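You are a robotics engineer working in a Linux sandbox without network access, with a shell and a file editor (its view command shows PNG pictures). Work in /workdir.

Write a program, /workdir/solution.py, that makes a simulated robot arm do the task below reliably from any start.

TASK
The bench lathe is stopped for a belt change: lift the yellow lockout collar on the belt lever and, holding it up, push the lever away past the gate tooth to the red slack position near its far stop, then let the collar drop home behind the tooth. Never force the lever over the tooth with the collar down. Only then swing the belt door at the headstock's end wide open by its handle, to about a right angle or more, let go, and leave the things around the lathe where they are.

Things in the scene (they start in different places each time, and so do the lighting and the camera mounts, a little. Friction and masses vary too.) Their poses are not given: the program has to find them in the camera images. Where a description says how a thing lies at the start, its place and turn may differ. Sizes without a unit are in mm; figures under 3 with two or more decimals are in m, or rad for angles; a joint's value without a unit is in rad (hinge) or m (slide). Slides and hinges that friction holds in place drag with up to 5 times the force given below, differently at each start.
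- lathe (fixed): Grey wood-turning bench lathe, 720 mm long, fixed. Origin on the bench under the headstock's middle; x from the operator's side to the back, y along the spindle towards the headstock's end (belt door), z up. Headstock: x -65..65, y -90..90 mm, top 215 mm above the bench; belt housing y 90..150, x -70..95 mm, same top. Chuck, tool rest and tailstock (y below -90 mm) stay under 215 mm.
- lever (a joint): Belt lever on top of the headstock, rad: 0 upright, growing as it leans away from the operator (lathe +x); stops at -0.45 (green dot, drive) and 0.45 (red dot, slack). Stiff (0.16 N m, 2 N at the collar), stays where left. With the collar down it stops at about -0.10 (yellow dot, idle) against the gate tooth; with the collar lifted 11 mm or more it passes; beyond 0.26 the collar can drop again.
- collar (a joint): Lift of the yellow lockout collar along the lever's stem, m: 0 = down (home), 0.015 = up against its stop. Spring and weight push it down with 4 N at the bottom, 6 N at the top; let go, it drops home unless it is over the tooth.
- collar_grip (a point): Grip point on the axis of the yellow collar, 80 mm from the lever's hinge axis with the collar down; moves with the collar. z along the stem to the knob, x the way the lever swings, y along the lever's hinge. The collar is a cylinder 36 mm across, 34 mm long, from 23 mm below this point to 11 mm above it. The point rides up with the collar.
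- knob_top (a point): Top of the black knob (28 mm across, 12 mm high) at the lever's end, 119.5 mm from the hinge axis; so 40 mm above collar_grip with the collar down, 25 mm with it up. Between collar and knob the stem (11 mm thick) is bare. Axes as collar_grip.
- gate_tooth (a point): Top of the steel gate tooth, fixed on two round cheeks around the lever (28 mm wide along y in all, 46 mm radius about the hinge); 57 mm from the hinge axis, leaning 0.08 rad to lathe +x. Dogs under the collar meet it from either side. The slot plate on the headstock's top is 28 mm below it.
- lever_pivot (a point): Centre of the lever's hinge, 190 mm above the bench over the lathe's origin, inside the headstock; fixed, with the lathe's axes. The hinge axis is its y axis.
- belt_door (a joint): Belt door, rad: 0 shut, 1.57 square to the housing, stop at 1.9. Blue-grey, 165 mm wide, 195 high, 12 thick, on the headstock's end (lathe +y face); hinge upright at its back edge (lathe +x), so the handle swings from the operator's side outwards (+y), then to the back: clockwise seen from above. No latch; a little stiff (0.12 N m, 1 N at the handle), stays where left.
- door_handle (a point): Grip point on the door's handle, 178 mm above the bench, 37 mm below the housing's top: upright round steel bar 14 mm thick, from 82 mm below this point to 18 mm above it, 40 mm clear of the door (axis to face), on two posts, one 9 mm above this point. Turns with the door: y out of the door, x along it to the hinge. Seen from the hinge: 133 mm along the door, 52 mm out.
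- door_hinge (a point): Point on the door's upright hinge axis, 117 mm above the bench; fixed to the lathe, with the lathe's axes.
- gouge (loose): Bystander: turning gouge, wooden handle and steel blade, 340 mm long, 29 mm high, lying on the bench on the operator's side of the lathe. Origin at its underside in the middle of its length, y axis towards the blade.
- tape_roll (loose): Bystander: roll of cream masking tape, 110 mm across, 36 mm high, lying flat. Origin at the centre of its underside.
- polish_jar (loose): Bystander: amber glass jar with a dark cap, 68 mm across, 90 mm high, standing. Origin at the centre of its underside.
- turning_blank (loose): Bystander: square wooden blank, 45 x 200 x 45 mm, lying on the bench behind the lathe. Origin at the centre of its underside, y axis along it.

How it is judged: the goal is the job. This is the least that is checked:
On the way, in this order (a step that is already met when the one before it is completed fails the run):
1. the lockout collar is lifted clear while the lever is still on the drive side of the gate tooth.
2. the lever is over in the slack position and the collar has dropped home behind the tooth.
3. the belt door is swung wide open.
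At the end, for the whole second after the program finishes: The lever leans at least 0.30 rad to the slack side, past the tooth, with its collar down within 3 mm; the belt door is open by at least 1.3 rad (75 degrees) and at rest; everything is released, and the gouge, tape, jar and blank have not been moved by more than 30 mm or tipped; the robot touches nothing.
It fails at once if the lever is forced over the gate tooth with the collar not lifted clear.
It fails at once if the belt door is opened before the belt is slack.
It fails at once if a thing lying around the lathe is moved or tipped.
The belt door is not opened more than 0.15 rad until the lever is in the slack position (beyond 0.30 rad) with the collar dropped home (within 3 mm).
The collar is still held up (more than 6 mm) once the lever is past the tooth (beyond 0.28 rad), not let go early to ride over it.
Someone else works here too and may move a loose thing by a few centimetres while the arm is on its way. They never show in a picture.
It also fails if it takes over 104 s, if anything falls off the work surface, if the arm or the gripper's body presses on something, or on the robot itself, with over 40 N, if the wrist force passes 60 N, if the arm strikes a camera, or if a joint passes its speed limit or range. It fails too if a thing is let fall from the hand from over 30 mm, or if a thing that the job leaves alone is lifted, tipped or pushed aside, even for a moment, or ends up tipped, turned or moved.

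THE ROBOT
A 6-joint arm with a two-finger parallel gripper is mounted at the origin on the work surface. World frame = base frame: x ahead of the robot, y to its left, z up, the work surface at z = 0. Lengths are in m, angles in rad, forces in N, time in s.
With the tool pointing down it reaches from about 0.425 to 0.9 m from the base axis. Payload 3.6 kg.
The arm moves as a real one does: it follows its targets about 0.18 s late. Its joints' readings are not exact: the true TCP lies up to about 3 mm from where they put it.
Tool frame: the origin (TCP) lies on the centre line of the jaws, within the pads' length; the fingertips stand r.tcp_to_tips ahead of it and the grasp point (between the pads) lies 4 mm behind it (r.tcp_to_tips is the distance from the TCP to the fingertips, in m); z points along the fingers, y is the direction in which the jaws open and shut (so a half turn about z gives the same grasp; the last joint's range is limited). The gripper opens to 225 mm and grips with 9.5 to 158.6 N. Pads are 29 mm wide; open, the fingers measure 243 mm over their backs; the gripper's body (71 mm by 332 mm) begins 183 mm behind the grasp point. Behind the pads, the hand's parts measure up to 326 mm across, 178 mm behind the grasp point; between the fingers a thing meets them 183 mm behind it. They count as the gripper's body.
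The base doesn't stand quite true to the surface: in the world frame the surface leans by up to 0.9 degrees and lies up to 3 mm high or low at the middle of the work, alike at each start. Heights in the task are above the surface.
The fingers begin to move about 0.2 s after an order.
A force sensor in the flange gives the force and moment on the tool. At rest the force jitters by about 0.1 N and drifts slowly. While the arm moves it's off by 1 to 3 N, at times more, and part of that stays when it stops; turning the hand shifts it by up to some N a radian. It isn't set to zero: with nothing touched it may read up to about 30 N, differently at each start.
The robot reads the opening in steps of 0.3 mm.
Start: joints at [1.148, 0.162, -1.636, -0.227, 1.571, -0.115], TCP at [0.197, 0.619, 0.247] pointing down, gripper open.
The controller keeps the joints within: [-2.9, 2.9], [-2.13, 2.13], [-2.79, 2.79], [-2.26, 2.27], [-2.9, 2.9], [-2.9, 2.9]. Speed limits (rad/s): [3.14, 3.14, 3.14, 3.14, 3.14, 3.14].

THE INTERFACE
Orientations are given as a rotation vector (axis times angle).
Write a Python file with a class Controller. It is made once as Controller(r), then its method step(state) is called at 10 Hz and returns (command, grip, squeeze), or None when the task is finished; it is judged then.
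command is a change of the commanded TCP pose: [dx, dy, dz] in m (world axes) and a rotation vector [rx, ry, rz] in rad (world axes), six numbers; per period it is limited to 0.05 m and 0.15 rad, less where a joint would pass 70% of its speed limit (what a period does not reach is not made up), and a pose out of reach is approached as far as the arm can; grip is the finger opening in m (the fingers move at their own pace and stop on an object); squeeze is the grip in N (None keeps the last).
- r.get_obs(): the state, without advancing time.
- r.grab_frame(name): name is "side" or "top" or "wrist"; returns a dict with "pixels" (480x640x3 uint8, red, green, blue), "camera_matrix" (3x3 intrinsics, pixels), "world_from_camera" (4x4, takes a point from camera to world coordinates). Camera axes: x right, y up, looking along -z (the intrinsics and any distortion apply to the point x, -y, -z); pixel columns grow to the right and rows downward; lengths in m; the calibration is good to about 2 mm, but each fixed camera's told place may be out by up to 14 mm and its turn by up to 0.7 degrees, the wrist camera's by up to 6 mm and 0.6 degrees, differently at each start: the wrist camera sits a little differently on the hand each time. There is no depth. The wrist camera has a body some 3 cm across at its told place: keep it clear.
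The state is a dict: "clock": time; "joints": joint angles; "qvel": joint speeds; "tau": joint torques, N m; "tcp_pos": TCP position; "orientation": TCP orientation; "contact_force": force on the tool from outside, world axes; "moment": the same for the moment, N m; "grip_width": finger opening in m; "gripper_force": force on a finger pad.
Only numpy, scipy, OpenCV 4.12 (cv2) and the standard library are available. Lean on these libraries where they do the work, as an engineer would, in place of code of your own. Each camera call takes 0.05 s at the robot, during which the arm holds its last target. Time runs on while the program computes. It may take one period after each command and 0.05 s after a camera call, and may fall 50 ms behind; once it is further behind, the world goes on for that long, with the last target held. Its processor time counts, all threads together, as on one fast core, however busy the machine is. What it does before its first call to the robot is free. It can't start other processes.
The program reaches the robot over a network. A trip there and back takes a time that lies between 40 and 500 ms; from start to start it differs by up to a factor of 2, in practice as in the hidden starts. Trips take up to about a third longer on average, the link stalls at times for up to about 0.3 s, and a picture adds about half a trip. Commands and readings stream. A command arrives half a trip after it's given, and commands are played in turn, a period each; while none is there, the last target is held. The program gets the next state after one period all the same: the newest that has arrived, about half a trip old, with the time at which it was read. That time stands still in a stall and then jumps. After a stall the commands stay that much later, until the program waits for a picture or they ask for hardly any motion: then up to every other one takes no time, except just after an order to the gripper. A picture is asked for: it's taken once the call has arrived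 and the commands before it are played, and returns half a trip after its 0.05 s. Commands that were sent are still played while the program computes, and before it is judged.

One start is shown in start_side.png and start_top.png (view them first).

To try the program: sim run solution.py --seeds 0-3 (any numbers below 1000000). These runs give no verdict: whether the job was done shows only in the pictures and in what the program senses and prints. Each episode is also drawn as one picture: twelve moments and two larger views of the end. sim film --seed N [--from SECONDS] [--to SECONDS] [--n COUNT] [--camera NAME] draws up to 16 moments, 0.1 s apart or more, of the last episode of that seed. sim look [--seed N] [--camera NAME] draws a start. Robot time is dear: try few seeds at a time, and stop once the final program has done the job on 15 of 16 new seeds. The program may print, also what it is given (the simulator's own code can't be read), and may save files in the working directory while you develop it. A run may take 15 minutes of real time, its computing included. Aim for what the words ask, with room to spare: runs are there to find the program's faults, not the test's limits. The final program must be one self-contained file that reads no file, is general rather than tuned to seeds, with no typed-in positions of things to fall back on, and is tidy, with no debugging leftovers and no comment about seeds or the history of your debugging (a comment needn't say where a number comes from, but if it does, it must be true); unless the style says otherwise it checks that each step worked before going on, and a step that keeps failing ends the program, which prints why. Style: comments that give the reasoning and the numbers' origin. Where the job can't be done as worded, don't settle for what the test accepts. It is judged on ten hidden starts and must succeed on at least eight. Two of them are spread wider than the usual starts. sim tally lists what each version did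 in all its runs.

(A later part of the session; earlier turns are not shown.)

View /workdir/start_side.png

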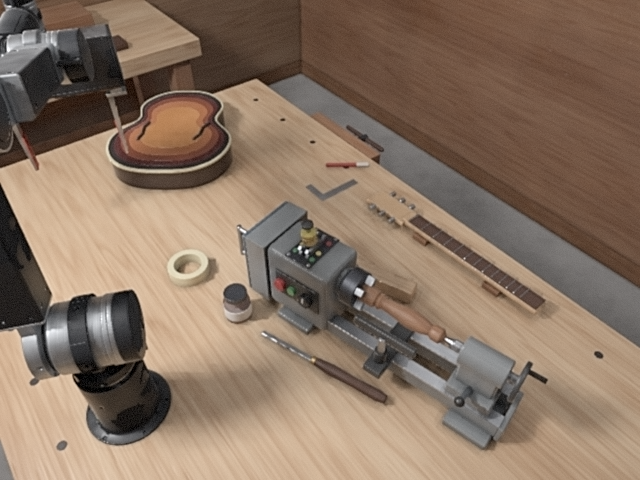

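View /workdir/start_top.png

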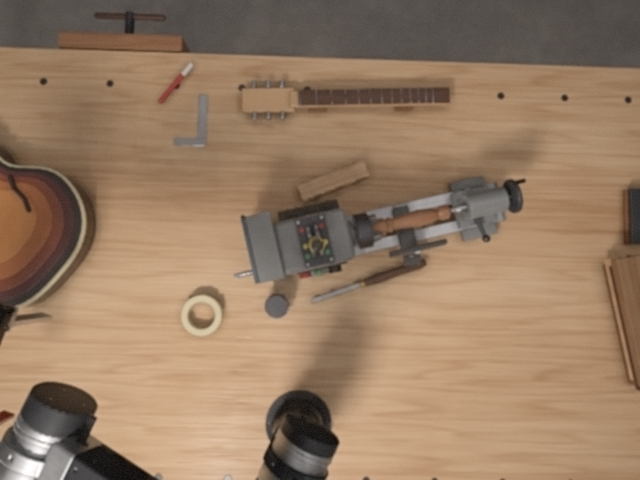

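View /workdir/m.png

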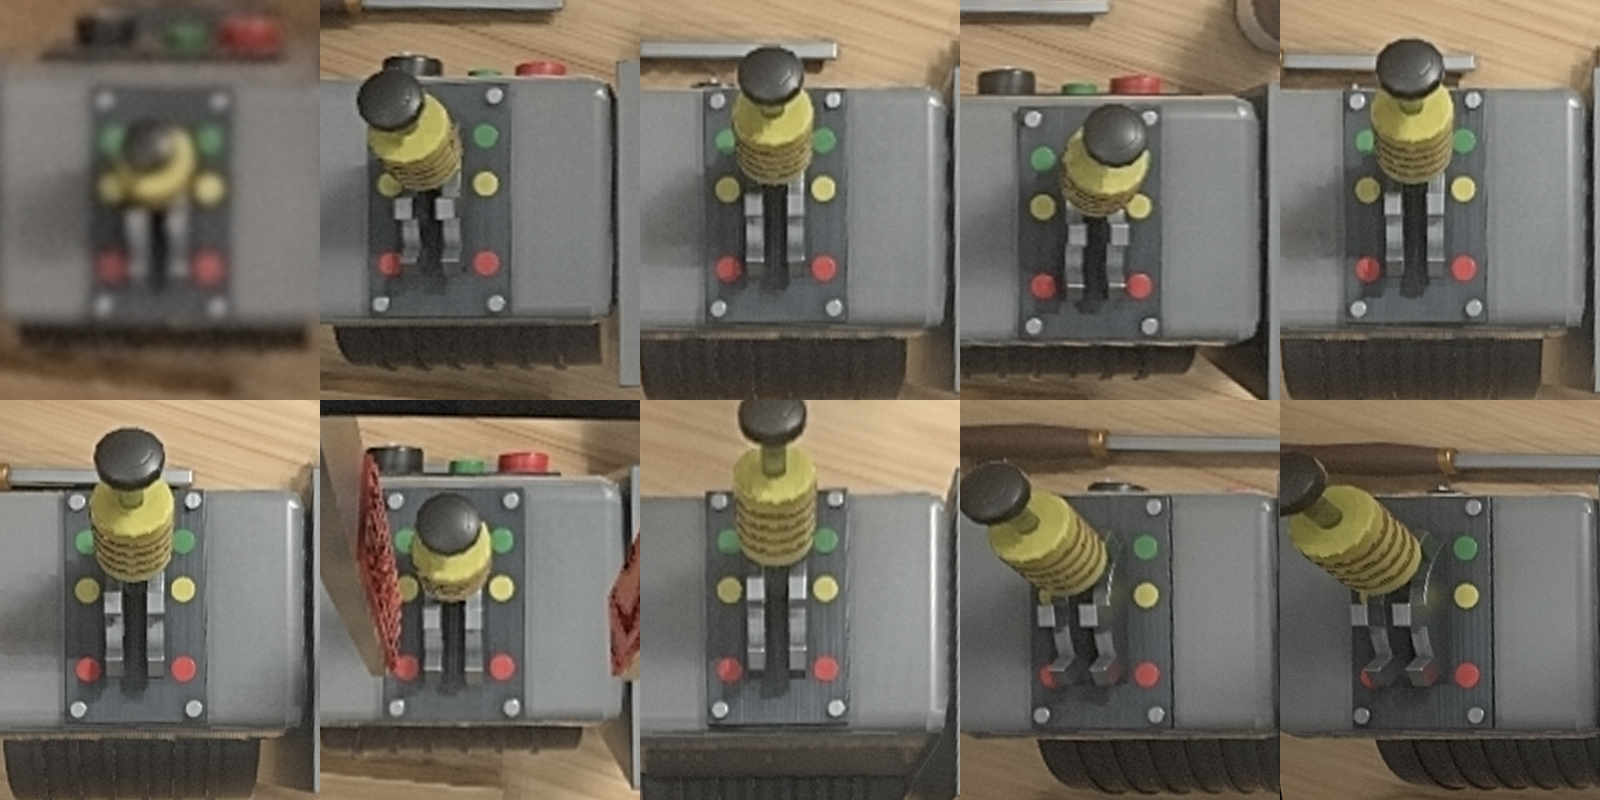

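```bash
cd /workdir; cat > vis.py <<'E'
import cv2
import numpy as np
from scipy.optimize import least_squares
from scipy.spatial.transform import Rotation as Rot

# ---------------------------------------------------------------------------
# The lathe, in its own frame (m, rad). From the task sheet unless noted.
# ---------------------------------------------------------------------------
PIVOT = np.array([0.0, 0.0, 0.190])
GRIP_RADIUS = 0.080               # hinge to collar_grip, collar down
COLLAR_WIDTH = 0.036
COLLAR_SPAN = (-0.023, 0.011)     # along the stem, about collar_grip
COLLAR_TRAVEL = 0.015
KNOB_WIDTH = 0.028
KNOB_SPAN = (0.1075, 0.1195)      # along the stem, from the hinge
LEVER_STOP = 0.45
PLATE_Z = 0.219                   # tooth top (190 + 57 mm) less 28 mm

# Marks on the slot plate as (kind, x, y, z, radius), measured in wrist pictures.
MARKS = [(kind, x, side * y, z, radius)
         for kind, x, y, z, radius in (("red", 0.032, 0.024, PLATE_Z, 0.006),
                                       ("yellow", -0.008, 0.024, PLATE_Z, 0.006),
                                       ("green", -0.032, 0.024, PLATE_Z, 0.006),
                                       ("screw", 0.052, 0.029, PLATE_Z + 0.001, 0.004),
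                                       ("screw", -0.052, 0.029, PLATE_Z + 0.001, 0.004))
         for side in (1, -1)]
MARK_POINTS = np.array([mark[1:4] for mark in MARKS])
PLATE_HALF = (0.058, 0.035)       # measured likewise


class Failure(Exception):
    """A step that cannot be completed; the text says why."""


def pose(position=(0, 0, 0), rotvec=(0, 0, 0)):
    """4x4 transform from a position and a rotation vector."""
    out = np.eye(4)
    out[:3, :3] = Rot.from_rotvec(rotvec).as_matrix()
    out[:3, 3] = position
    return out


def apply(transform, points):
    return np.asarray(points) @ transform[:3, :3].T + transform[:3, 3]


def rotvec_of(matrix):
    return Rot.from_matrix(matrix[:3, :3]).as_rotvec()


def lever_frame(angle):
    """Lathe from lever: origin on the hinge, z along the stem."""
    return pose(PIVOT, (0, angle, 0))


# ---------------------------------------------------------------------------
# Vision
# ---------------------------------------------------------------------------
def project(frame, frame_from_camera, points):
    """Pixels of points given in any frame, from the camera's pose in that frame."""
    k = frame["camera_matrix"]
    c = apply(np.linalg.inv(frame_from_camera), points)
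    depth = np.maximum(-c[..., 2], 1e-3)
    return np.stack([k[0, 2] + k[0, 0] * c[..., 0] / depth,
                     k[1, 2] - k[1, 1] * c[..., 1] / depth], -1)


def rectify(frame, frame_from_camera, centre, half, step):
    """The picture laid on a level plane about centre (rows x, columns y), and its points."""
    nx, ny = (int(round(h / step)) for h in half)
    points = np.zeros((2 * nx + 1, 2 * ny + 1, 3))
    points[..., :2] = np.moveaxis(np.mgrid[-nx:nx + 1, -ny:ny + 1], 0, -1) * step
    points += centre
    uv = project(frame, frame_from_camera, points).astype(np.float32)
    image = cv2.remap(frame["pixels"], uv[..., 0], uv[..., 1], cv2.INTER_LINEAR)
    return image.astype(np.float32), points


def opponent(image):
    """Log brightness and two log colour ratios: light level and tint only add constants."""
    r, g, b = np.moveaxis(np.log(image + 15.0), -1, 0)
    return np.dstack([(r + g + b) / 3, 2 * (r - g), 1.5 * (g - b)]).astype(np.float32)


def headstock_template(yaw, step):
    """Sketch of the headstock's top, turned by yaw; a square that stays mostly on the grey."""
    n = int(round(0.062 / step))
    u, v = np.mgrid[-n:n + 1, -n:n + 1] * step
    x, y = u * np.cos(yaw) + v * np.sin(yaw), v * np.cos(yaw) - u * np.sin(yaw)
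    image = np.full(x.shape + (3,), 130.0, np.float32)
    image[(abs(x) < PLATE_HALF[0]) & (abs(y) < PLATE_HALF[1])] = 65
    # The lever's place is not known yet: a smear of collar, knob and cheeks stands for it.
    image[(x > -0.045) & (x < 0.0) & (abs(y) < 0.016)] = (115, 105, 70)
    colours = {"red": (200, 75, 75), "yellow": (195, 180, 95), "green": (70, 140, 85),
               "screw": (170, 170, 170)}
    for kind, mx, my, _, radius in MARKS:
        image[np.hypot(x - mx, y - my) < radius] = colours[kind]
    return opponent(cv2.GaussianBlur(image, (0, 0), 1.0))


def match_headstock(frame, frame_from_camera, centre, half, yaws, step):
    """Best level pose of the lathe in a search window, and its correlation score."""
    image, points = rectify(frame, frame_from_camera, centre, half, step)
    image = opponent(image)
    best = (-1.0, None)
    for yaw in yaws:
        template = headstock_template(yaw, step)
        _, score, _, (col, row) = cv2.minMaxLoc(
            cv2.matchTemplate(image, template, cv2.TM_CCOEFF_NORMED))
        if score > best[0]:
            n = len(template) // 2
            best = (score, pose((*points[row + n, col + n, :2], 0), (0, 0, yaw)))
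    return best[1], best[0]


def find_marks(frame, lathe_from_camera):
    """{index: pixel} of the marks that show as whole discs near their expected places."""
    step, found = 0.0004, {}
    for index, (kind, x, y, z, radius) in enumerate(MARKS):
        image, points = rectify(frame, lathe_from_camera, (x, y, z), (0.011, 0.011), step)
        r, g, b = np.moveaxis(cv2.GaussianBlur(image, (0, 0), 1.0) + 15.0, -1, 0)
        # Ratios for the dots, so that a shadow across one does not shift its centre.
        score = {"red": (r - g) / r, "green": (g - r) / g, "yellow": (g - b) / g,
                 "screw": np.log(g)}[kind]
        away = np.hypot(points[..., 0] - x, points[..., 1] - y)
        inside = np.percentile(score[away < radius], 65)
        around = np.median(score[(away > radius + 0.001) & (away < radius + 0.003)])
        if inside - around < 0.15:
            continue
        mask = (score > (inside + around) / 2).astype(np.uint8)
        # Opening cuts thin bridges to the collar or to the plate's bright surround.
        mask = cv2.morphologyEx(mask, cv2.MORPH_OPEN,
                                cv2.getStructuringElement(cv2.MORPH_ELLIPSE, (7, 7)))
        labels = cv2.connectedComponents(mask)[1]
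        near = labels[(away < radius / 2) & (labels > 0)]
        if not near.size:
            continue
        blob = points[labels == np.bincount(near).argmax()]
        area = len(blob) * step ** 2 / (np.pi * radius ** 2)
        spread = np.sqrt(np.linalg.eigvalsh(np.cov(blob[:, :2].T)))
        # A mark partly hidden, or merged with the collar, is the wrong size or not round.
        if 0.8 < area < 1.45 and spread[1] < 1.15 * spread[0]:
            found[index] = project(frame, lathe_from_camera, blob.mean(0))
    return found


class Survey:
    """The lathe's pose and the wrist camera's mounting error, fitted to all wrist views.

    Both come out in the frame that the joint readings give, so the part of the arm's error
    that is alike over the headstock cancels when the hand goes there.
    """

    def __init__(self, rough_pose):
        self.rough = rough_pose
        self.params = np.zeros(12)
        self.views = []
        self.rms = 0.0

    @property
    def lathe(self):
        return self._lathe(self.params)

    def _lathe(self, params):
        # Turned about the plate, not the bench, so that lean and place stay independent.
        return (self.rough @ pose(params[:3] + (0, 0, PLATE_Z), params[3:6])
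                @ pose((0, 0, -PLATE_Z)))

    def camera(self, frame, params=None):
        """Lathe from camera for a wrist picture."""
        params = self.params if params is None else params
        return (np.linalg.inv(self._lathe(params)) @ frame["world_from_camera"]
                @ pose(params[6:9], params[9:]))

    def locate(self, frame):
        """The marks in a picture, found by aligning the plate within 30 mm of the fit."""
        camera = self.camera(frame)
        shift, score = match_headstock(frame, camera, (0, 0, PLATE_Z), (0.092, 0.092),
                                       np.linspace(-0.09, 0.09, 7), 0.001)
        print('   score %.2f'%score, shift[:2,3], rotvec_of(shift)[2])
        return find_marks(frame, np.linalg.inv(shift) @ camera)

    def add(self, frame):
        """Take a picture into the fit; False if too few marks show in it."""
        marks = self.locate(frame)
        if len(marks) < 3:
            return False
        self.views.append((frame, list(marks), np.array(list(marks.values()))))
        # Priors, from the stated tolerances: bench height and lean, and the camera's mount.
        sigma = np.r_[0.03, 0.03, 0.004, 0.01, 0.01, 0.1, [0.004] * 3, [0.007] * 3]
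        fit = least_squares(lambda p: np.r_[self._errors(p) / 0.4, p / sigma], self.params,
                            x_scale=sigma, loss="soft_l1", f_scale=2.0, max_nfev=25)
        self.params = fit.x
        self.rms = np.sqrt(np.mean(self._errors(fit.x) ** 2))
        return True

    def _errors(self, params):
        return np.concatenate([
            (project(frame, self.camera(frame, params), MARK_POINTS[ids]) - pixels).ravel()
            for frame, ids, pixels in self.views])


def cylinder(width, span):
    """Points round both rims of a cylinder on the z axis."""
    t = np.linspace(0, 2 * np.pi, 20, endpoint=False)
    return np.array([(width / 2 * np.cos(a), width / 2 * np.sin(a), z) for z in span for a in t])


class CollarView:
    """One wrist picture, prepared for comparing with the collar's outline."""
    ZOOM = 3
    COLLAR = cylinder(COLLAR_WIDTH, np.add(COLLAR_SPAN, GRIP_RADIUS))
    KNOB = cylinder(KNOB_WIDTH, (KNOB_SPAN[0], KNOB_SPAN[1] - 0.003))  # its top is domed

    def __init__(self, frame, camera):
        self.frame, self.camera = frame, camera
        sweep = np.vstack([apply(lever_frame(a), np.vstack([self.COLLAR, self.KNOB]))
                           for a in (-0.5, 0.0, 0.5)])
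        uv = project(frame, camera, sweep)
        self.corner = uv.min(0) - 6
        size = ((uv.max(0) + 6 - self.corner) * self.ZOOM).astype(int)
        warp = np.c_[np.eye(2), -self.corner] * self.ZOOM
        image = cv2.warpAffine(frame["pixels"], warp, tuple(size)).astype(np.float32) + 15.0
        # White balance on the grey headstock, either side of the plate.
        grey = [rectify(frame, camera, (0, y, 0.215), (0.04, 0.015), 0.002)[0] for y in (-0.06, 0.06)]
        grey = np.median(np.reshape(grey, (-1, 3)), axis=0) + 15.0
        r, g, b = np.moveaxis(image * (grey.mean() / grey), -1, 0)
        # Yellow has little blue; the bench has little blue too, but is redder.
        yellow = ((g - b) - np.maximum(r - g, 0)) / g
        self.raw = yellow
        # Evidence from -1 (not collar) to 1 (collar); the yellow dots say nothing either way.
        self.evidence = np.clip((yellow - 0.16) / 0.10, -1, 1).astype(np.float32)
        for kind, x, y, z, radius in MARKS:
            if kind == "yellow":
                dots = self._fill(np.zeros(r.shape, np.uint8),
                                  cylinder(2 * radius + 0.002, (z,)) + (x, y, 0), 1)
                self.evidence[(dots > 0) & (self.evidence > 0)] = 0

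    def _fill(self, mask, points, value):
        uv = (project(self.frame, self.camera, points) - self.corner) * self.ZOOM
        hull = cv2.convexHull(np.round(uv * 16).astype(np.int32))
        return cv2.fillConvexPoly(mask, hull, value, shift=4)

    def outline(self, angle, lift):
        lever = lever_frame(angle)
        mask = np.zeros(self.evidence.shape, np.uint8)
        self._fill(mask, apply(lever, self.COLLAR + (0, 0, lift)), 1)
        return self._fill(mask, apply(lever, self.KNOB), 0)

    def score(self, angle, lift):
        """Evidence summed inside the outline, and the outline's area."""
        mask = self.outline(angle, lift)
        area = cv2.countNonZero(mask)
        return cv2.mean(self.evidence, mask)[0] * area, area


def measure_lever(views):
    """(lever angle, collar lift, mean evidence) that fit the views best; coarse, then fine."""
    def best(angles, lifts):
        return max(((a, h) for a in angles for h in lifts),
                   key=lambda c: sum(view.score(*c)[0] for view in views))
    angle, lift = best(np.arange(-0.48, 0.49, 0.04), (0.0, 0.007, 0.014))
    angle, lift = best(angle + np.linspace(-0.04, 0.04, 7), lift + np.linspace(-0.004, 0.004, 5))
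    angle, lift = best(angle + np.linspace(-0.01, 0.01, 5), lift + np.linspace(-0.001, 0.001, 5))
    total, area = np.sum([view.score(angle, lift) for view in views], axis=0)
    return angle, lift, total / max(area, 1)
E
cat > t1.py <<'E'
from vis import *
import pickle,time
np.set_printoptions(precision=4,suppress=True,linewidth=170)
L,F=pickle.load(open('d/probe2.pk','rb'))
f=F[0][1]
for fn in [f'pics/look_{i}.png' for i in range(1,9)]+['start_top.png',None]:
    g=dict(f)
    if fn:g['pixels']=cv2.imread(fn)[...,::-1].copy()
    t=time.process_time();T,s=match_headstock(g,g['world_from_camera'],(.58,0,PLATE_Z),(.36,.5),np.arange(-.9,.91,.06),.002)
    print(T[:2,3],rotvec_of(T)[2].round(2),round(s,2),time.process_time()-t)
S=Survey(T)
for k in (3,4,5,6,7,10,12,14,15):
    t=time.process_time();ok=S.add(F[k][1]);print(k,ok,S.views[-1][1],S.rms,S.params*1e3,time.process_time()-t)
for fr,ids,px in S.views: print(ids,(project(fr,S.camera(fr),MARK_POINTS[ids])-px).T.round(1).tolist())
print(S.lathe)
V=[CollarView(v[0],S.camera(v[0])) for v in S.views]
t=time.process_time();m=measure_lever(V);print(m,time.process_time()-t)
I=[]
for v in V:
    print(measure_lever([v]))
    im=cv2.cvtColor(np.clip(v.raw*400+50,0,255).astype('u1'),cv2.COLOR_GRAY2BGR)
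    cv2.drawContours(im,cv2.findContours(v.outline(*m[:2]),cv2.RETR_LIST,cv2.CHAIN_APPROX_NONE)[0],-1,(0,0,255))
    o=np.zeros((480,480,3),'u1');im=im[:480,:480];o[:im.shape[0],:im.shape[1]]=im;I.append(o)
cv2.imwrite('m.png',np.vstack([np.hstack(I[i:i+3]) for i in(0,3,6)]))
pickle.dump(S,open('d/S.pk','wb'))
E
python3 t1.py
```

View /workdir/m.png

```text
[ 0.634 -0.008] 0.3 0.64 0.8559647570000002
[ 0.494 -0.08 ] 0.06 0.71 0.8042366359999997
[ 0.63  -0.138] 0.12 0.67 0.8088538949999999
[ 0.548 -0.116] -0.06 0.7 0.8190620819999999
[ 0.57  -0.154] -0.3 0.68 0.8015104219999998
[ 0.564 -0.186] -0.12 0.73 0.8184884590000001
[ 0.49  -0.054] -0.24 0.66 0.8207095319999995
[ 0.448 -0.162] -0.24 0.63 0.8007887230000001
[ 0.512 -0.022] 0.24 0.66 0.7574565270000004
[ 0.634 -0.008] 0.3 0.64 0.8091840940000008
   score 0.65 [-0.002 -0.022] 0.030000000000000002
3 True [0, 1, 2, 6, 7, 8] 0.27740737523818393 [ -1.7346 -21.9394  -0.8153   0.6777   1.517   29.5033   0.0308   0.1931   0.874   -0.0816  -0.7232  -0.2961] 0.061208062000000396
   score 0.67 [0.002 0.009] 0.0
4 True [0, 1, 2, 6, 7, 8, 9] 0.2690482316591439 [  3.6662 -18.4378  -1.1173   0.3983   3.8347  27.3376   3.2635   2.0642   1.5781   3.3657  -5.4409  -0.4525] 0.06662602699999987
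   score 0.70 [-0.001  0.   ] 0.0
5 True [0, 1, 5, 6, 7, 9] 0.248978347393564 [  3.619  -18.3992  -1.2078   0.7984   4.5804  26.6664   3.3216   1.9823   1.6743   3.5478  -5.19    -0.3415] 0.06128437399999953
   score 0.63 [0. 0.] 0.0
6 True [0, 1, 2, 3, 6, 7, 8, 9] 0.26238146400706985 [  3.6387 -18.3662  -1.3569   2.2392   6.2695  26.4954   4.9228   1.8044   1.7473   4.015   -1.7888   0.5111] 0.066083840000001
   score 0.60 [-0.001  0.   ] 0.0
7 True [0, 1, 2, 3, 6, 7, 8, 9] 0.2519340615473935 [  3.6507 -18.3701  -1.4028   3.356    8.3863  26.3323   5.0301   1.9053   1.8208   3.8263  -1.5666   0.5712] 0.06610599899999947
   score 0.46 [-0.001 -0.001] 0.0
10 True [0, 6, 8, 9] 0.24492778843691987 [  3.4484 -18.4497  -2.0195   3.8339   8.0906  15.3515   6.1128   1.8568   1.1502   3.8719   1.0009 -10.0517] 0.06845170499999931
   score 0.61 [0. 0.] 0.0
12 True [0, 1, 2, 6, 7] 0.24639340750211824 [  3.4454 -18.4565  -2.2298   4.5248   8.0711  15.0327   6.2715   1.9973   0.9705   3.5982   1.3537 -10.8684] 0.06576731800000069
   score 0.48 [ 0.001 -0.001] 0.0
14 True [0, 2, 4, 6, 7, 8] 0.24831582849757228 [  3.3508 -18.4657  -1.9078   9.9016   6.8723  10.2763   6.7022   1.7726   0.5395   3.8083   2.467  -14.9728] 0.07908478200000069
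   score 0.45 [ 0.    -0.001] 0.0
15 True [0, 2, 4, 6, 7, 8] 0.24241927108436853 [  3.3315 -18.4444  -1.791   11.7396   6.145   10.0656   6.4114   1.5576   0.3863   4.2485   1.8429 -15.1781] 0.07586948299999996
[0, 1, 2, 6, 7, 8] [[-0.1, -0.0, 0.0, 0.2, 0.0, 0.1], [-0.0, -0.2, -0.9, 0.2, 0.3, 0.1]]
[0, 1, 2, 6, 7, 8, 9] [[-0.2, 0.2, -0.8, 0.2, 0.2, 0.2, 0.3], [0.1, 0.0, 0.2, -0.1, -0.0, -0.0, -0.0]]
[0, 1, 5, 6, 7, 9] [[0.2, -0.0, 0.2, -0.1, -0.2, -0.2], [0.3, -0.3, 0.2, -0.1, -0.1, -0.2]]
[0, 1, 2, 3, 6, 7, 8, 9] [[-0.3, 0.1, -0.6, 0.8, 0.1, 0.1, 0.2, 0.2], [0.1, -0.0, 0.2, -0.0, -0.2, -0.1, -0.1, 0.0]]
[0, 1, 2, 3, 6, 7, 8, 9] [[-0.3, 0.0, -0.6, 0.5, 0.1, 0.2, 0.1, 0.2], [0.0, -0.1, 0.2, 0.1, -0.3, -0.1, -0.1, -0.1]]
[0, 6, 8, 9] [[-0.2, 0.1, 0.1, 0.3], [0.1, -0.0, 0.0, 0.0]]
[0, 1, 2, 6, 7] [[-0.3, -0.1, -0.8, 0.2, 0.1], [0.1, 0.1, 0.2, -0.2, -0.0]]
[0, 2, 4, 6, 7, 8] [[-0.0, -0.4, -0.1, -0.0, 0.3, -0.0], [0.2, 0.1, 0.2, -0.2, -0.0, -0.0]]
[0, 2, 4, 6, 7, 8] [[0.1, -0.2, -0.0, -0.2, -0.0, -0.2], [0.1, 0.1, 0.3, -0.2, -0.0, -0.0]]
[[ 0.9523 -0.3051  0.0094  0.6406]
 [ 0.3051  0.9523 -0.0094 -0.0226]
 [-0.0061  0.0118  0.9999 -0.0018]
 [ 0.      0.      0.      1.    ]]
(np.float64(-0.4), np.float64(-0.0005), np.float64(0.5184832555016129)) 0.13172015299999984
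(np.float64(-0.395), np.float64(0.003), np.float64(0.5400170954576696))
(np.float64(-0.41333333333333333), np.float64(0.0005), np.float64(0.5510603009278842))
(np.float64(-0.4), np.float64(0.0115), np.float64(0.4700132497587681))
(np.float64(-0.4083333333333333), np.float64(0.0005), np.float64(0.5666874797588611))
(np.float64(-0.4083333333333333), np.float64(0.0), np.float64(0.5730052947601554))
(np.float64(-0.4), np.float64(0.0075), np.float64(0.6597694005681152))
(np.float64(-0.41000000000000003), np.float64(-0.004), np.float64(0.5955584665131961))
(np.float64(-0.3816666666666667), np.float64(-0.002), np.float64(0.5747163456226589))
(np.float64(-0.37833333333333335), np.float64(-0.001), np.float64(0.4480847812711949))
```

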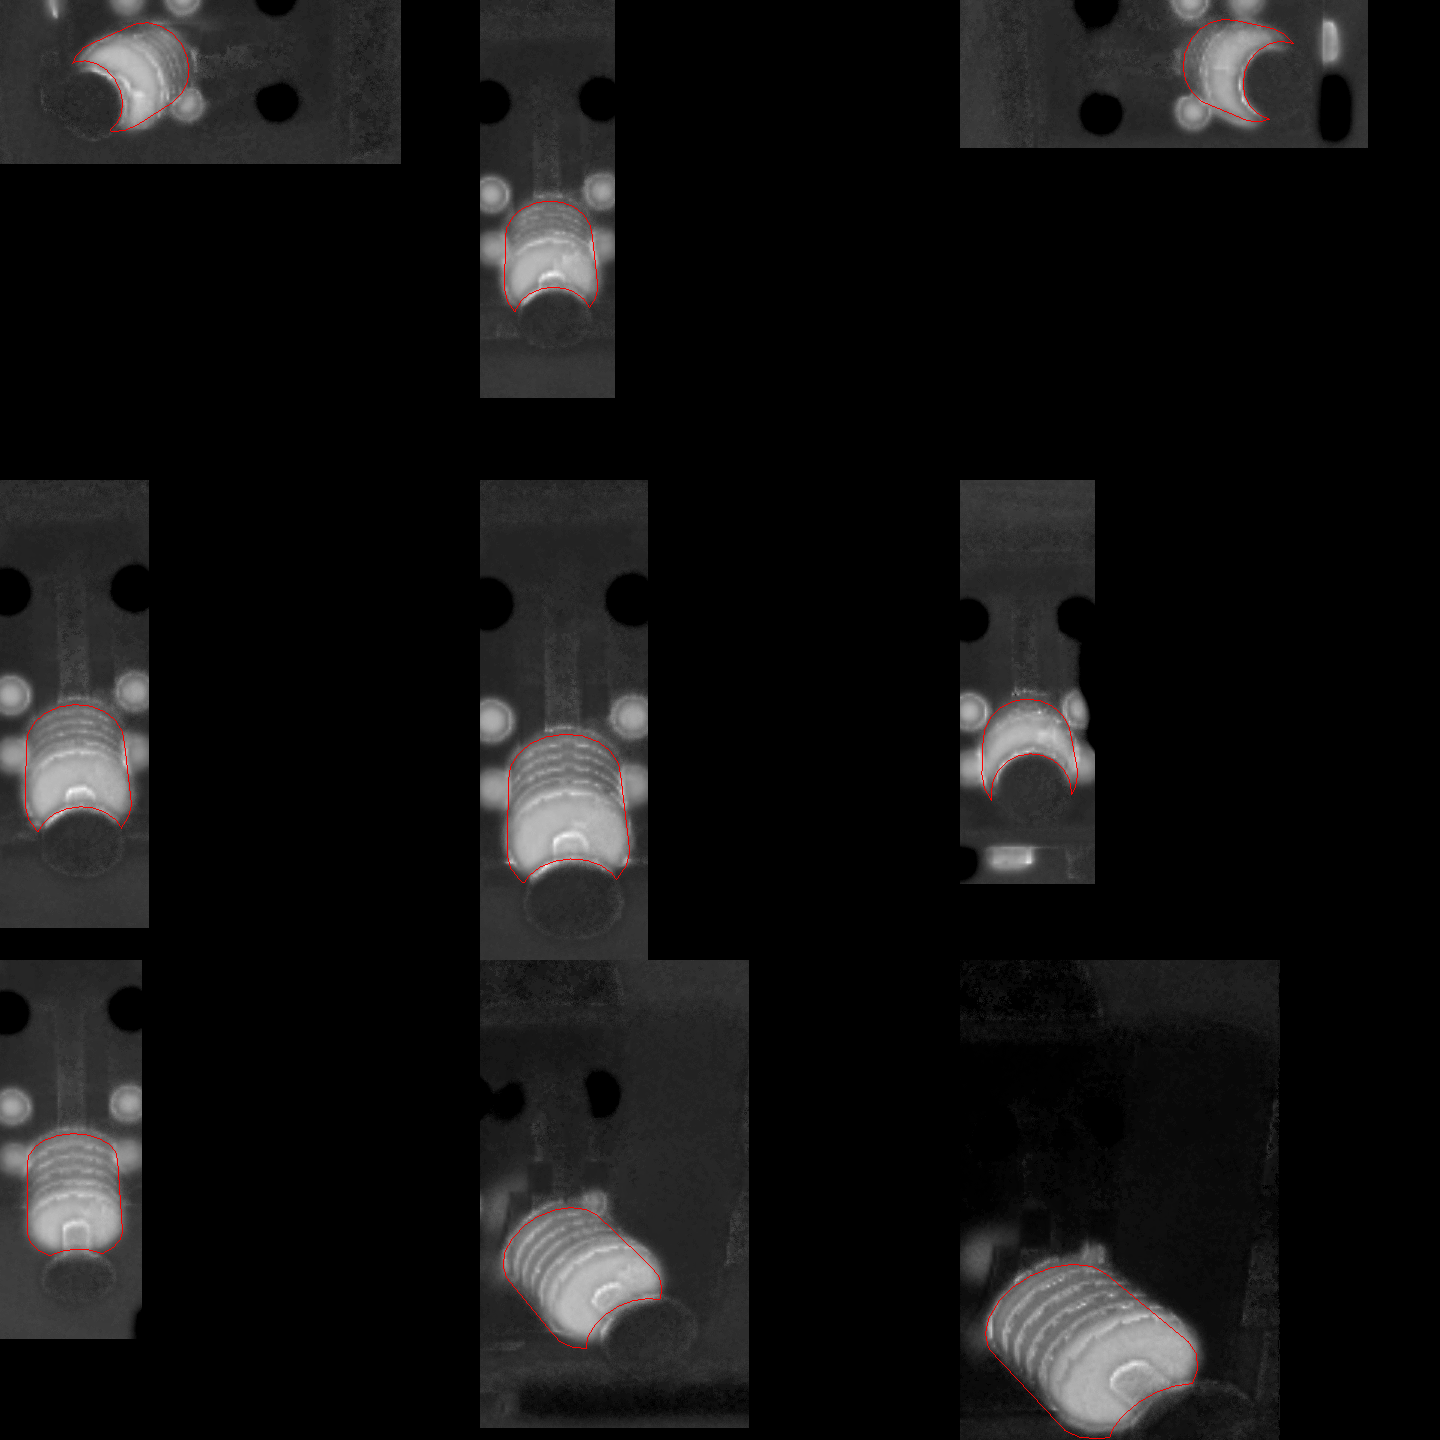

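```bash
cd /workdir; cat > t2.py <<'E'
from vis import *
import pickle,time
np.set_printoptions(precision=2,suppress=True,linewidth=170)
L,F=pickle.load(open('d/probe2.pk','rb'));S=pickle.load(open('d/S.pk','rb'))
def res(x,use):
    M=MARK_POINTS.copy();e=x[12:]*use
    M[0:2,0]+=e[0];M[2:4,0]+=e[1];M[4:6,0]+=e[2];sg=np.sign(M[:,1])
    M[0:2,1]+=sg[:2]*e[3];M[2:4,1]+=sg[:2]*e[4];M[4:6,1]+=sg[:2]*e[5];M[6:,1]+=sg[6:]*e[6];M[6:,0]+=np.sign(M[6:,0])*e[7];M[6:,2]+=e[8]
    o=[]
    for fr,ids,px in S.views:
        K=fr['camera_matrix'];n=(project(fr,S.camera(fr,x[:12]),M[ids])-K[:2,2])/K[0,0]
        n=n*(1+e[9]*(n**2).sum(1,keepdims=True))*(1+e[10]);o.append((n*K[0,0]+K[:2,2]-px).ravel())
    return np.r_[np.concatenate(o)/.2,x[:12]/np.r_[0.03, 0.03, 0.004, 0.01, 0.01, 0.1, [0.004] * 3, [0.007] * 3],x[12:]/np.r_[[.002]*9,.1,.01]]
for use in ([0]*11,[1]*9+[0,0],[1]*10+[0],[1]*11):
    f=least_squares(res,np.r_[S.params,np.zeros(11)],args=(np.array(use),),x_scale=.003);print(f.cost,f.x[:12]*1e3,f.x[12:]*1e3)
I=[]
for k in (3,4,14,15,16,12):
    fr=F[k][1];C=S.camera(fr);im=cv2.resize(fr['pixels'][...,::-1],None,fx=4,fy=4,interpolation=cv2.INTER_CUBIC)
    def dr(P,c):
        uv=(project(fr,C,np.array(P))+.5)*4-.5;cv2.polylines(im,[uv.round().astype('i4')],True,c,1);return uv.mean(0)
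    c=dr(cylinder(.014,(.196,))+(-.038,.204,0),(0,0,255))
    dr([(-.07,.09,.215),(.095,.09,.215),(.095,.15,.215),(-.07,.15,.215)],(0,255,0))
    dr(cylinder(.004,(.215,))+(.095,.152,0),(0,0,255))
    c=((project(fr,C,np.array([.02,.17,.2]))+.5)*4).astype(int)
    I.append(cv2.getRectSubPix(im,(720,800),(float(c[0]),float(c[1]))))
cv2.imwrite('m.png',np.vstack([np.hstack(I[:3]),np.hstack(I[3:])]))
E
python3 t2.py
```

View /workdir/m.png

```text
86.01317832652825 [  3.35 -18.49  -1.9   16.12   6.54   9.7    6.74   1.62   0.44   4.19   2.56 -15.26] [0. 0. 0. 0. 0. 0. 0. 0. 0. 0. 0.]
31.159244944739456 [  3.23 -18.39  -1.95  10.55   5.9    9.97   6.22   1.62   0.41   4.03   1.36 -15.27] [ 0.15  0.16  0.31 -0.16 -0.75 -0.13 -0.05 -0.05  0.34  0.    0.  ]
31.151058121883732 [  3.23 -18.39  -1.96  10.84   6.09   9.96   6.21   1.62   0.44   4.03   1.34 -15.27] [ 0.15  0.16  0.31 -0.16 -0.75 -0.12 -0.05 -0.05  0.33  0.38  0.  ]
31.103470631487458 [  3.23 -18.39  -1.97  10.6    5.95   9.97   6.26   1.64   0.04   3.99   1.44 -15.27] [ 0.15  0.16  0.31 -0.16 -0.75 -0.13 -0.05 -0.04  0.34 -0.18 -0.96]
```

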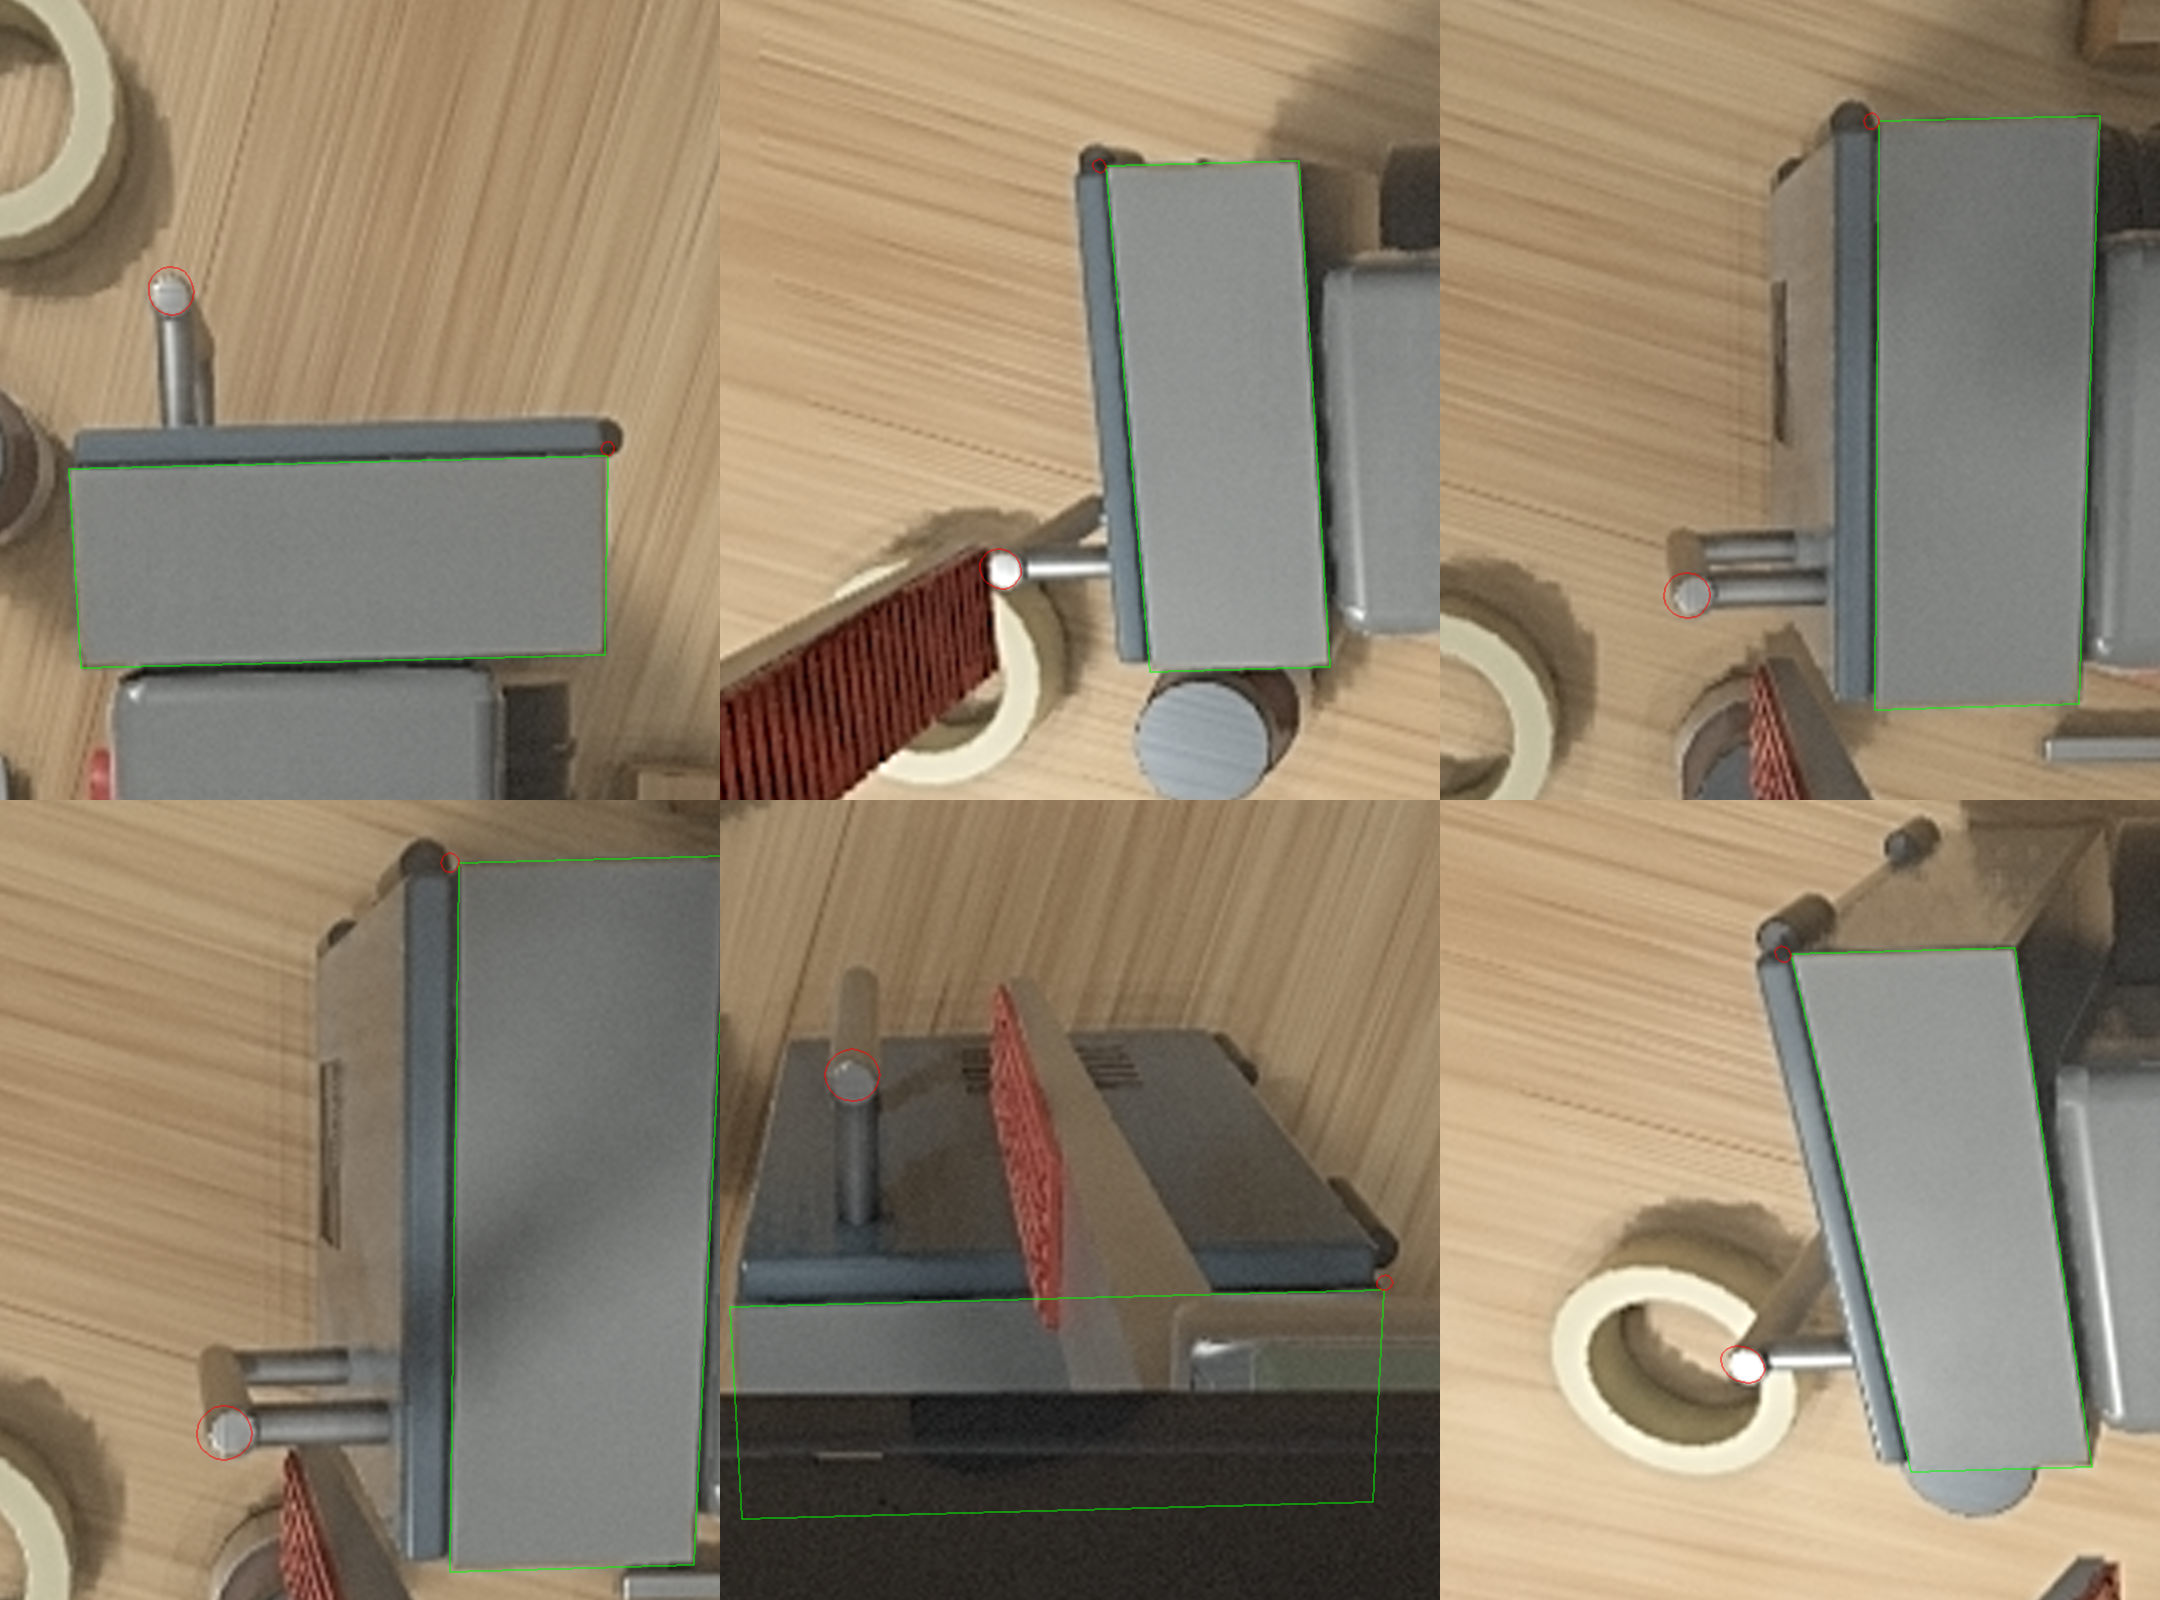

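```bash
cd /workdir; python3 -c "import matplotlib;print(matplotlib.__version__)"; cat > t3.py <<'E'
import pickle,numpy as np
from scipy.spatial.transform import Rotation as Rot
np.set_printoptions(precision=2,suppress=True,linewidth=170)
L,F=pickle.load(open('d/probe2.pk','rb'))
for i,(s,p,rv,g) in enumerate(L):
    if i%4==0 and 150<i<330 or 205<i<222:
        R=Rot.from_rotvec(s['orientation']);print(i,round(s['clock'],2),R.inv().apply(s['contact_force']),R.as_matrix()[:,2],(s['tcp_pos']-p)*1e3,g,round(s['grip_width'],4),np.abs(s['qvel']).max().round(3))
E
python3 t3.py
```

```text
152 17.94 [3.09 8.86 5.23] [ 0. -0. -1.] [ 0.34  0.29 15.03] 0.225 0.2249 0.679
156 18.35 [ 0.96 10.92  4.68] [ 0. -0. -1.] [ 0.37  0.31 15.95] 0.225 0.2249 0.88
160 18.75 [-2.05 12.79  3.78] [ 0. -0. -1.] [ 0.42  0.29 14.33] 0.225 0.2249 0.868
164 19.15 [-4.73 13.56  6.35] [ 0. -0. -1.] [ 0.46  0.27 10.27] 0.225 0.2249 0.67
168 19.54 [-6.48 12.85  5.45] [ 0. -0. -1.] [0.46 0.32 4.4 ] 0.225 0.2249 0.345
172 19.95 [-6.61 11.89  5.16] [ 0. -0. -1.] [0.15 0.34 1.01] 0.225 0.2249 0.017
176 20.84 [-6.6  11.88  5.16] [ 0. -0. -1.] [0.09 0.54 0.5 ] 0.225 0.2249 0.015
180 21.23 [-6.64 11.84  5.43] [ 0.  0. -1.] [ 0.15  0.77 32.94] 0.225 0.2249 0.001
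184 21.64 [-5.92 11.95  4.9 ] [ 0. -0. -1.] [ 0.23  0.17 26.61] 0.225 0.2249 0.348
188 22.04 [-6.37 12.02  5.49] [ 0. -0. -1.] [0.06 0.17 3.14] 0.225 0.2249 0.019
192 22.92 [-6.53 11.77  4.91] [ 0.  0. -1.] [0.16 0.17 0.53] 0.07 0.2249 0.001
196 23.32 [-6.61 11.55  4.99] [ 0.  0. -1.] [0.12 0.15 0.51] 0.07 0.2125 0.003
200 23.7 [-6.47 11.42  4.98] [ 0.  0. -1.] [0.17 0.18 0.57] 0.07 0.162 0.004
204 24.12 [-6.44 11.62  4.7 ] [ 0.  0. -1.] [0.15 0.19 0.52] 0.07 0.1047 0.004
206 24.3 [-6.34 11.57  4.64] [ 0.  0. -1.] [0.16 0.17 0.55] 0.07 0.0812 0.004
207 24.43 [-6.43 11.82  4.98] [ 0.  0. -1.] [0.15 0.16 0.54] 0.07 0.0709 0.002
208 24.52 [-6.41 11.75  4.99] [ 0.  0. -1.] [0.16 0.13 0.54] 0.07 0.0701 0.002
209 24.62 [-6.6  11.53  4.98] [ 0.  0. -1.] [0.14 0.16 0.53] 0.07 0.0701 0.002
210 24.72 [-6.43 11.57  4.89] [ 0.  0. -1.] [0.17 0.17 0.58] 0.07 0.0701 0.001
211 24.82 [-6.41 11.7   4.94] [ 0.  0. -1.] [0.13 0.18 0.53] 0.07 0.0701 0.001
212 24.92 [-6.54 11.65  4.83] [ 0.  0. -1.] [0.16 0.15 0.58] 0.07 0.0701 0.002
213 25.01 [-6.35 11.92  4.84] [ 0.  0. -1.] [0.15 0.13 0.53] 0.07 0.0701 0.001
214 26.09 [-6.55 11.79  4.76] [ 0.  0. -1.] [ 0.15  0.14 -5.01] 0.07 0.0701 0.001
215 26.18 [-6.41 11.66  4.9 ] [ 0.  0. -1.] [  0.14   0.18 -19.3 ] 0.07 0.0701 0.002
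216 26.29 [-6.44 11.73  4.88] [ 0.  0. -1.] [  0.13   0.18 -38.86] 0.07 0.0701 0.001
217 26.38 [-6.6  11.68  4.73] [ 0.  0. -1.] [  0.13   0.18 -60.14] 0.07 0.0701 0.002
218 26.48 [-6.67 11.17  9.08] [-0.  0. -1.] [ -0.83   0.28 -78.56] 0.07 0.0701 0.241
219 26.59 [-6.71 10.55  8.82] [-0.01  0.   -1.  ] [ -0.83   0.31 -84.26] 0.07 0.0701 0.323
220 26.68 [-6.85 11.75  7.24] [-0.01  0.   -1.  ] [ -0.26   0.22 -78.28] 0.07 0.0701 0.456
221 26.79 [-7.23 11.58  6.44] [-0.01  0.   -1.  ] [  0.29   0.15 -59.51] 0.07 0.0701 0.555
224 27.09 [-7.09 11.27  2.86] [ 0.  0. -1.] [ 0.66  0.25 -8.41] 0.07 0.0701 0.232
228 27.49 [-7.04 11.95  5.43] [ 0.05  0.02 -1.  ] [0.86 0.59 0.1 ] 0.07 0.0701 0.484
232 27.89 [-8.56 11.58  4.99] [ 0.2   0.06 -0.98] [1.21 0.37 0.57] 0.07 0.0701 0.677
236 28.29 [-9.94 12.39  3.8 ] [ 0.33  0.1  -0.94] [1.14 0.3  0.62] 0.07 0.0701 0.428
240 28.66 [-10.08  11.91   3.78] [ 0.37  0.12 -0.92] [0.43 0.28 0.44] 0.07 0.0701 0.035
244 30.06 [-9.71 11.8   3.75] [ 0.37  0.12 -0.92] [0.13 0.25 0.53] 0.07 0.0701 0.001
248 30.46 [-11.12  11.52   3.96] [ 0.37  0.12 -0.92] [-0.92  0.27  0.51] 0.07 0.0701 0.175
252 30.86 [-9.88 11.89  3.6 ] [ 0.3   0.09 -0.95] [-0.14 -0.34  1.36] 0.07 0.0701 0.459
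256 31.26 [-8.22 11.61  4.21] [ 0.17  0.05 -0.98] [ 0.11 -0.34  1.29] 0.07 0.0701 0.649
260 31.63 [-6.38 11.78  5.69] [ 0.02  0.01 -1.  ] [ 0.29 -0.37  1.37] 0.07 0.0701 0.753
264 32.07 [-4.78 11.88  6.36] [-0.16 -0.05 -0.99] [ 0.46 -0.34  1.57] 0.07 0.0701 0.858
268 32.46 [-3.94 11.29  5.75] [-0.28 -0.09 -0.95] [ 0.52 -0.31  1.76] 0.07 0.0701 0.846
272 32.86 [-2.84 11.82  5.7 ] [-0.36 -0.11 -0.93] [ 0.28 -0.3   1.58] 0.07 0.0701 0.551
276 33.27 [-2.68 12.03  5.84] [-0.37 -0.11 -0.92] [0.11 0.06 1.04] 0.07 0.0701 0.015
280 34.62 [-3.12 11.9   5.89] [-0.37 -0.11 -0.92] [ 13.42 -25.34   7.29] 0.07 0.0701 0.001
284 35.02 [-3.85 14.88  5.81] [-0.34 -0.11 -0.93] [ 45.7  -87.15  21.91] 0.07 0.0701 1.348
288 35.39 [-2.61 10.68  5.88] [-0.21 -0.07 -0.98] [ 49.32 -91.73  24.48] 0.07 0.0701 1.274
292 35.82 [-6.1  11.4   5.65] [-0.05 -0.02 -1.  ] [ 13.75 -24.37   6.06] 0.07 0.0701 0.644
296 36.22 [-6.82 11.7   5.79] [-0. -0. -1.] [ 1.   -1.07  0.02] 0.07 0.0701 0.045
300 37.12 [-6.68 12.21  5.46] [ 0.  0. -1.] [ 0.12  0.25 18.66] 0.07 0.0701 0.001
304 37.52 [-5.75 11.89  4.26] [ 0.  0. -1.] [ 0.46  0.32 56.98] 0.07 0.0701 0.35
308 37.92 [-7.13 11.45  5.71] [ 0.01  0.   -1.  ] [-0.    0.22  9.37] 0.07 0.0701 0.165
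312 38.32 [-6.72 11.96  5.02] [ 0.  0. -1.] [0.22 0.29 1.18] 0.07 0.0701 0.007
316 39.2 [-6.61 12.04  4.99] [ 0.  0. -1.] [0.13 0.27 0.51] 0.07 0.0701 0.001
320 39.6 [-7.1  11.63  5.14] [ 0.  0. -1.] [0.14 0.25 0.53] 0.07 0.0701 0.413
324 40.0 [-9.16 10.68  5.98] [ 0.  0. -1.] [0.15 0.26 0.55] 0.07 0.0701 0.73
328 40.4 [-10.43   8.64   4.57] [ 0.  0. -1.] [0.09 0.51 0.53] 0.07 0.0701 0.874
Traceback (most recent call last):
  File "<string>", line 1, in <module>
    import matplotlib;print(matplotlib.__version__)
    ^^^^^^^^^^^^^^^^^
ModuleNotFoundError: No module named 'matplotlib'
```

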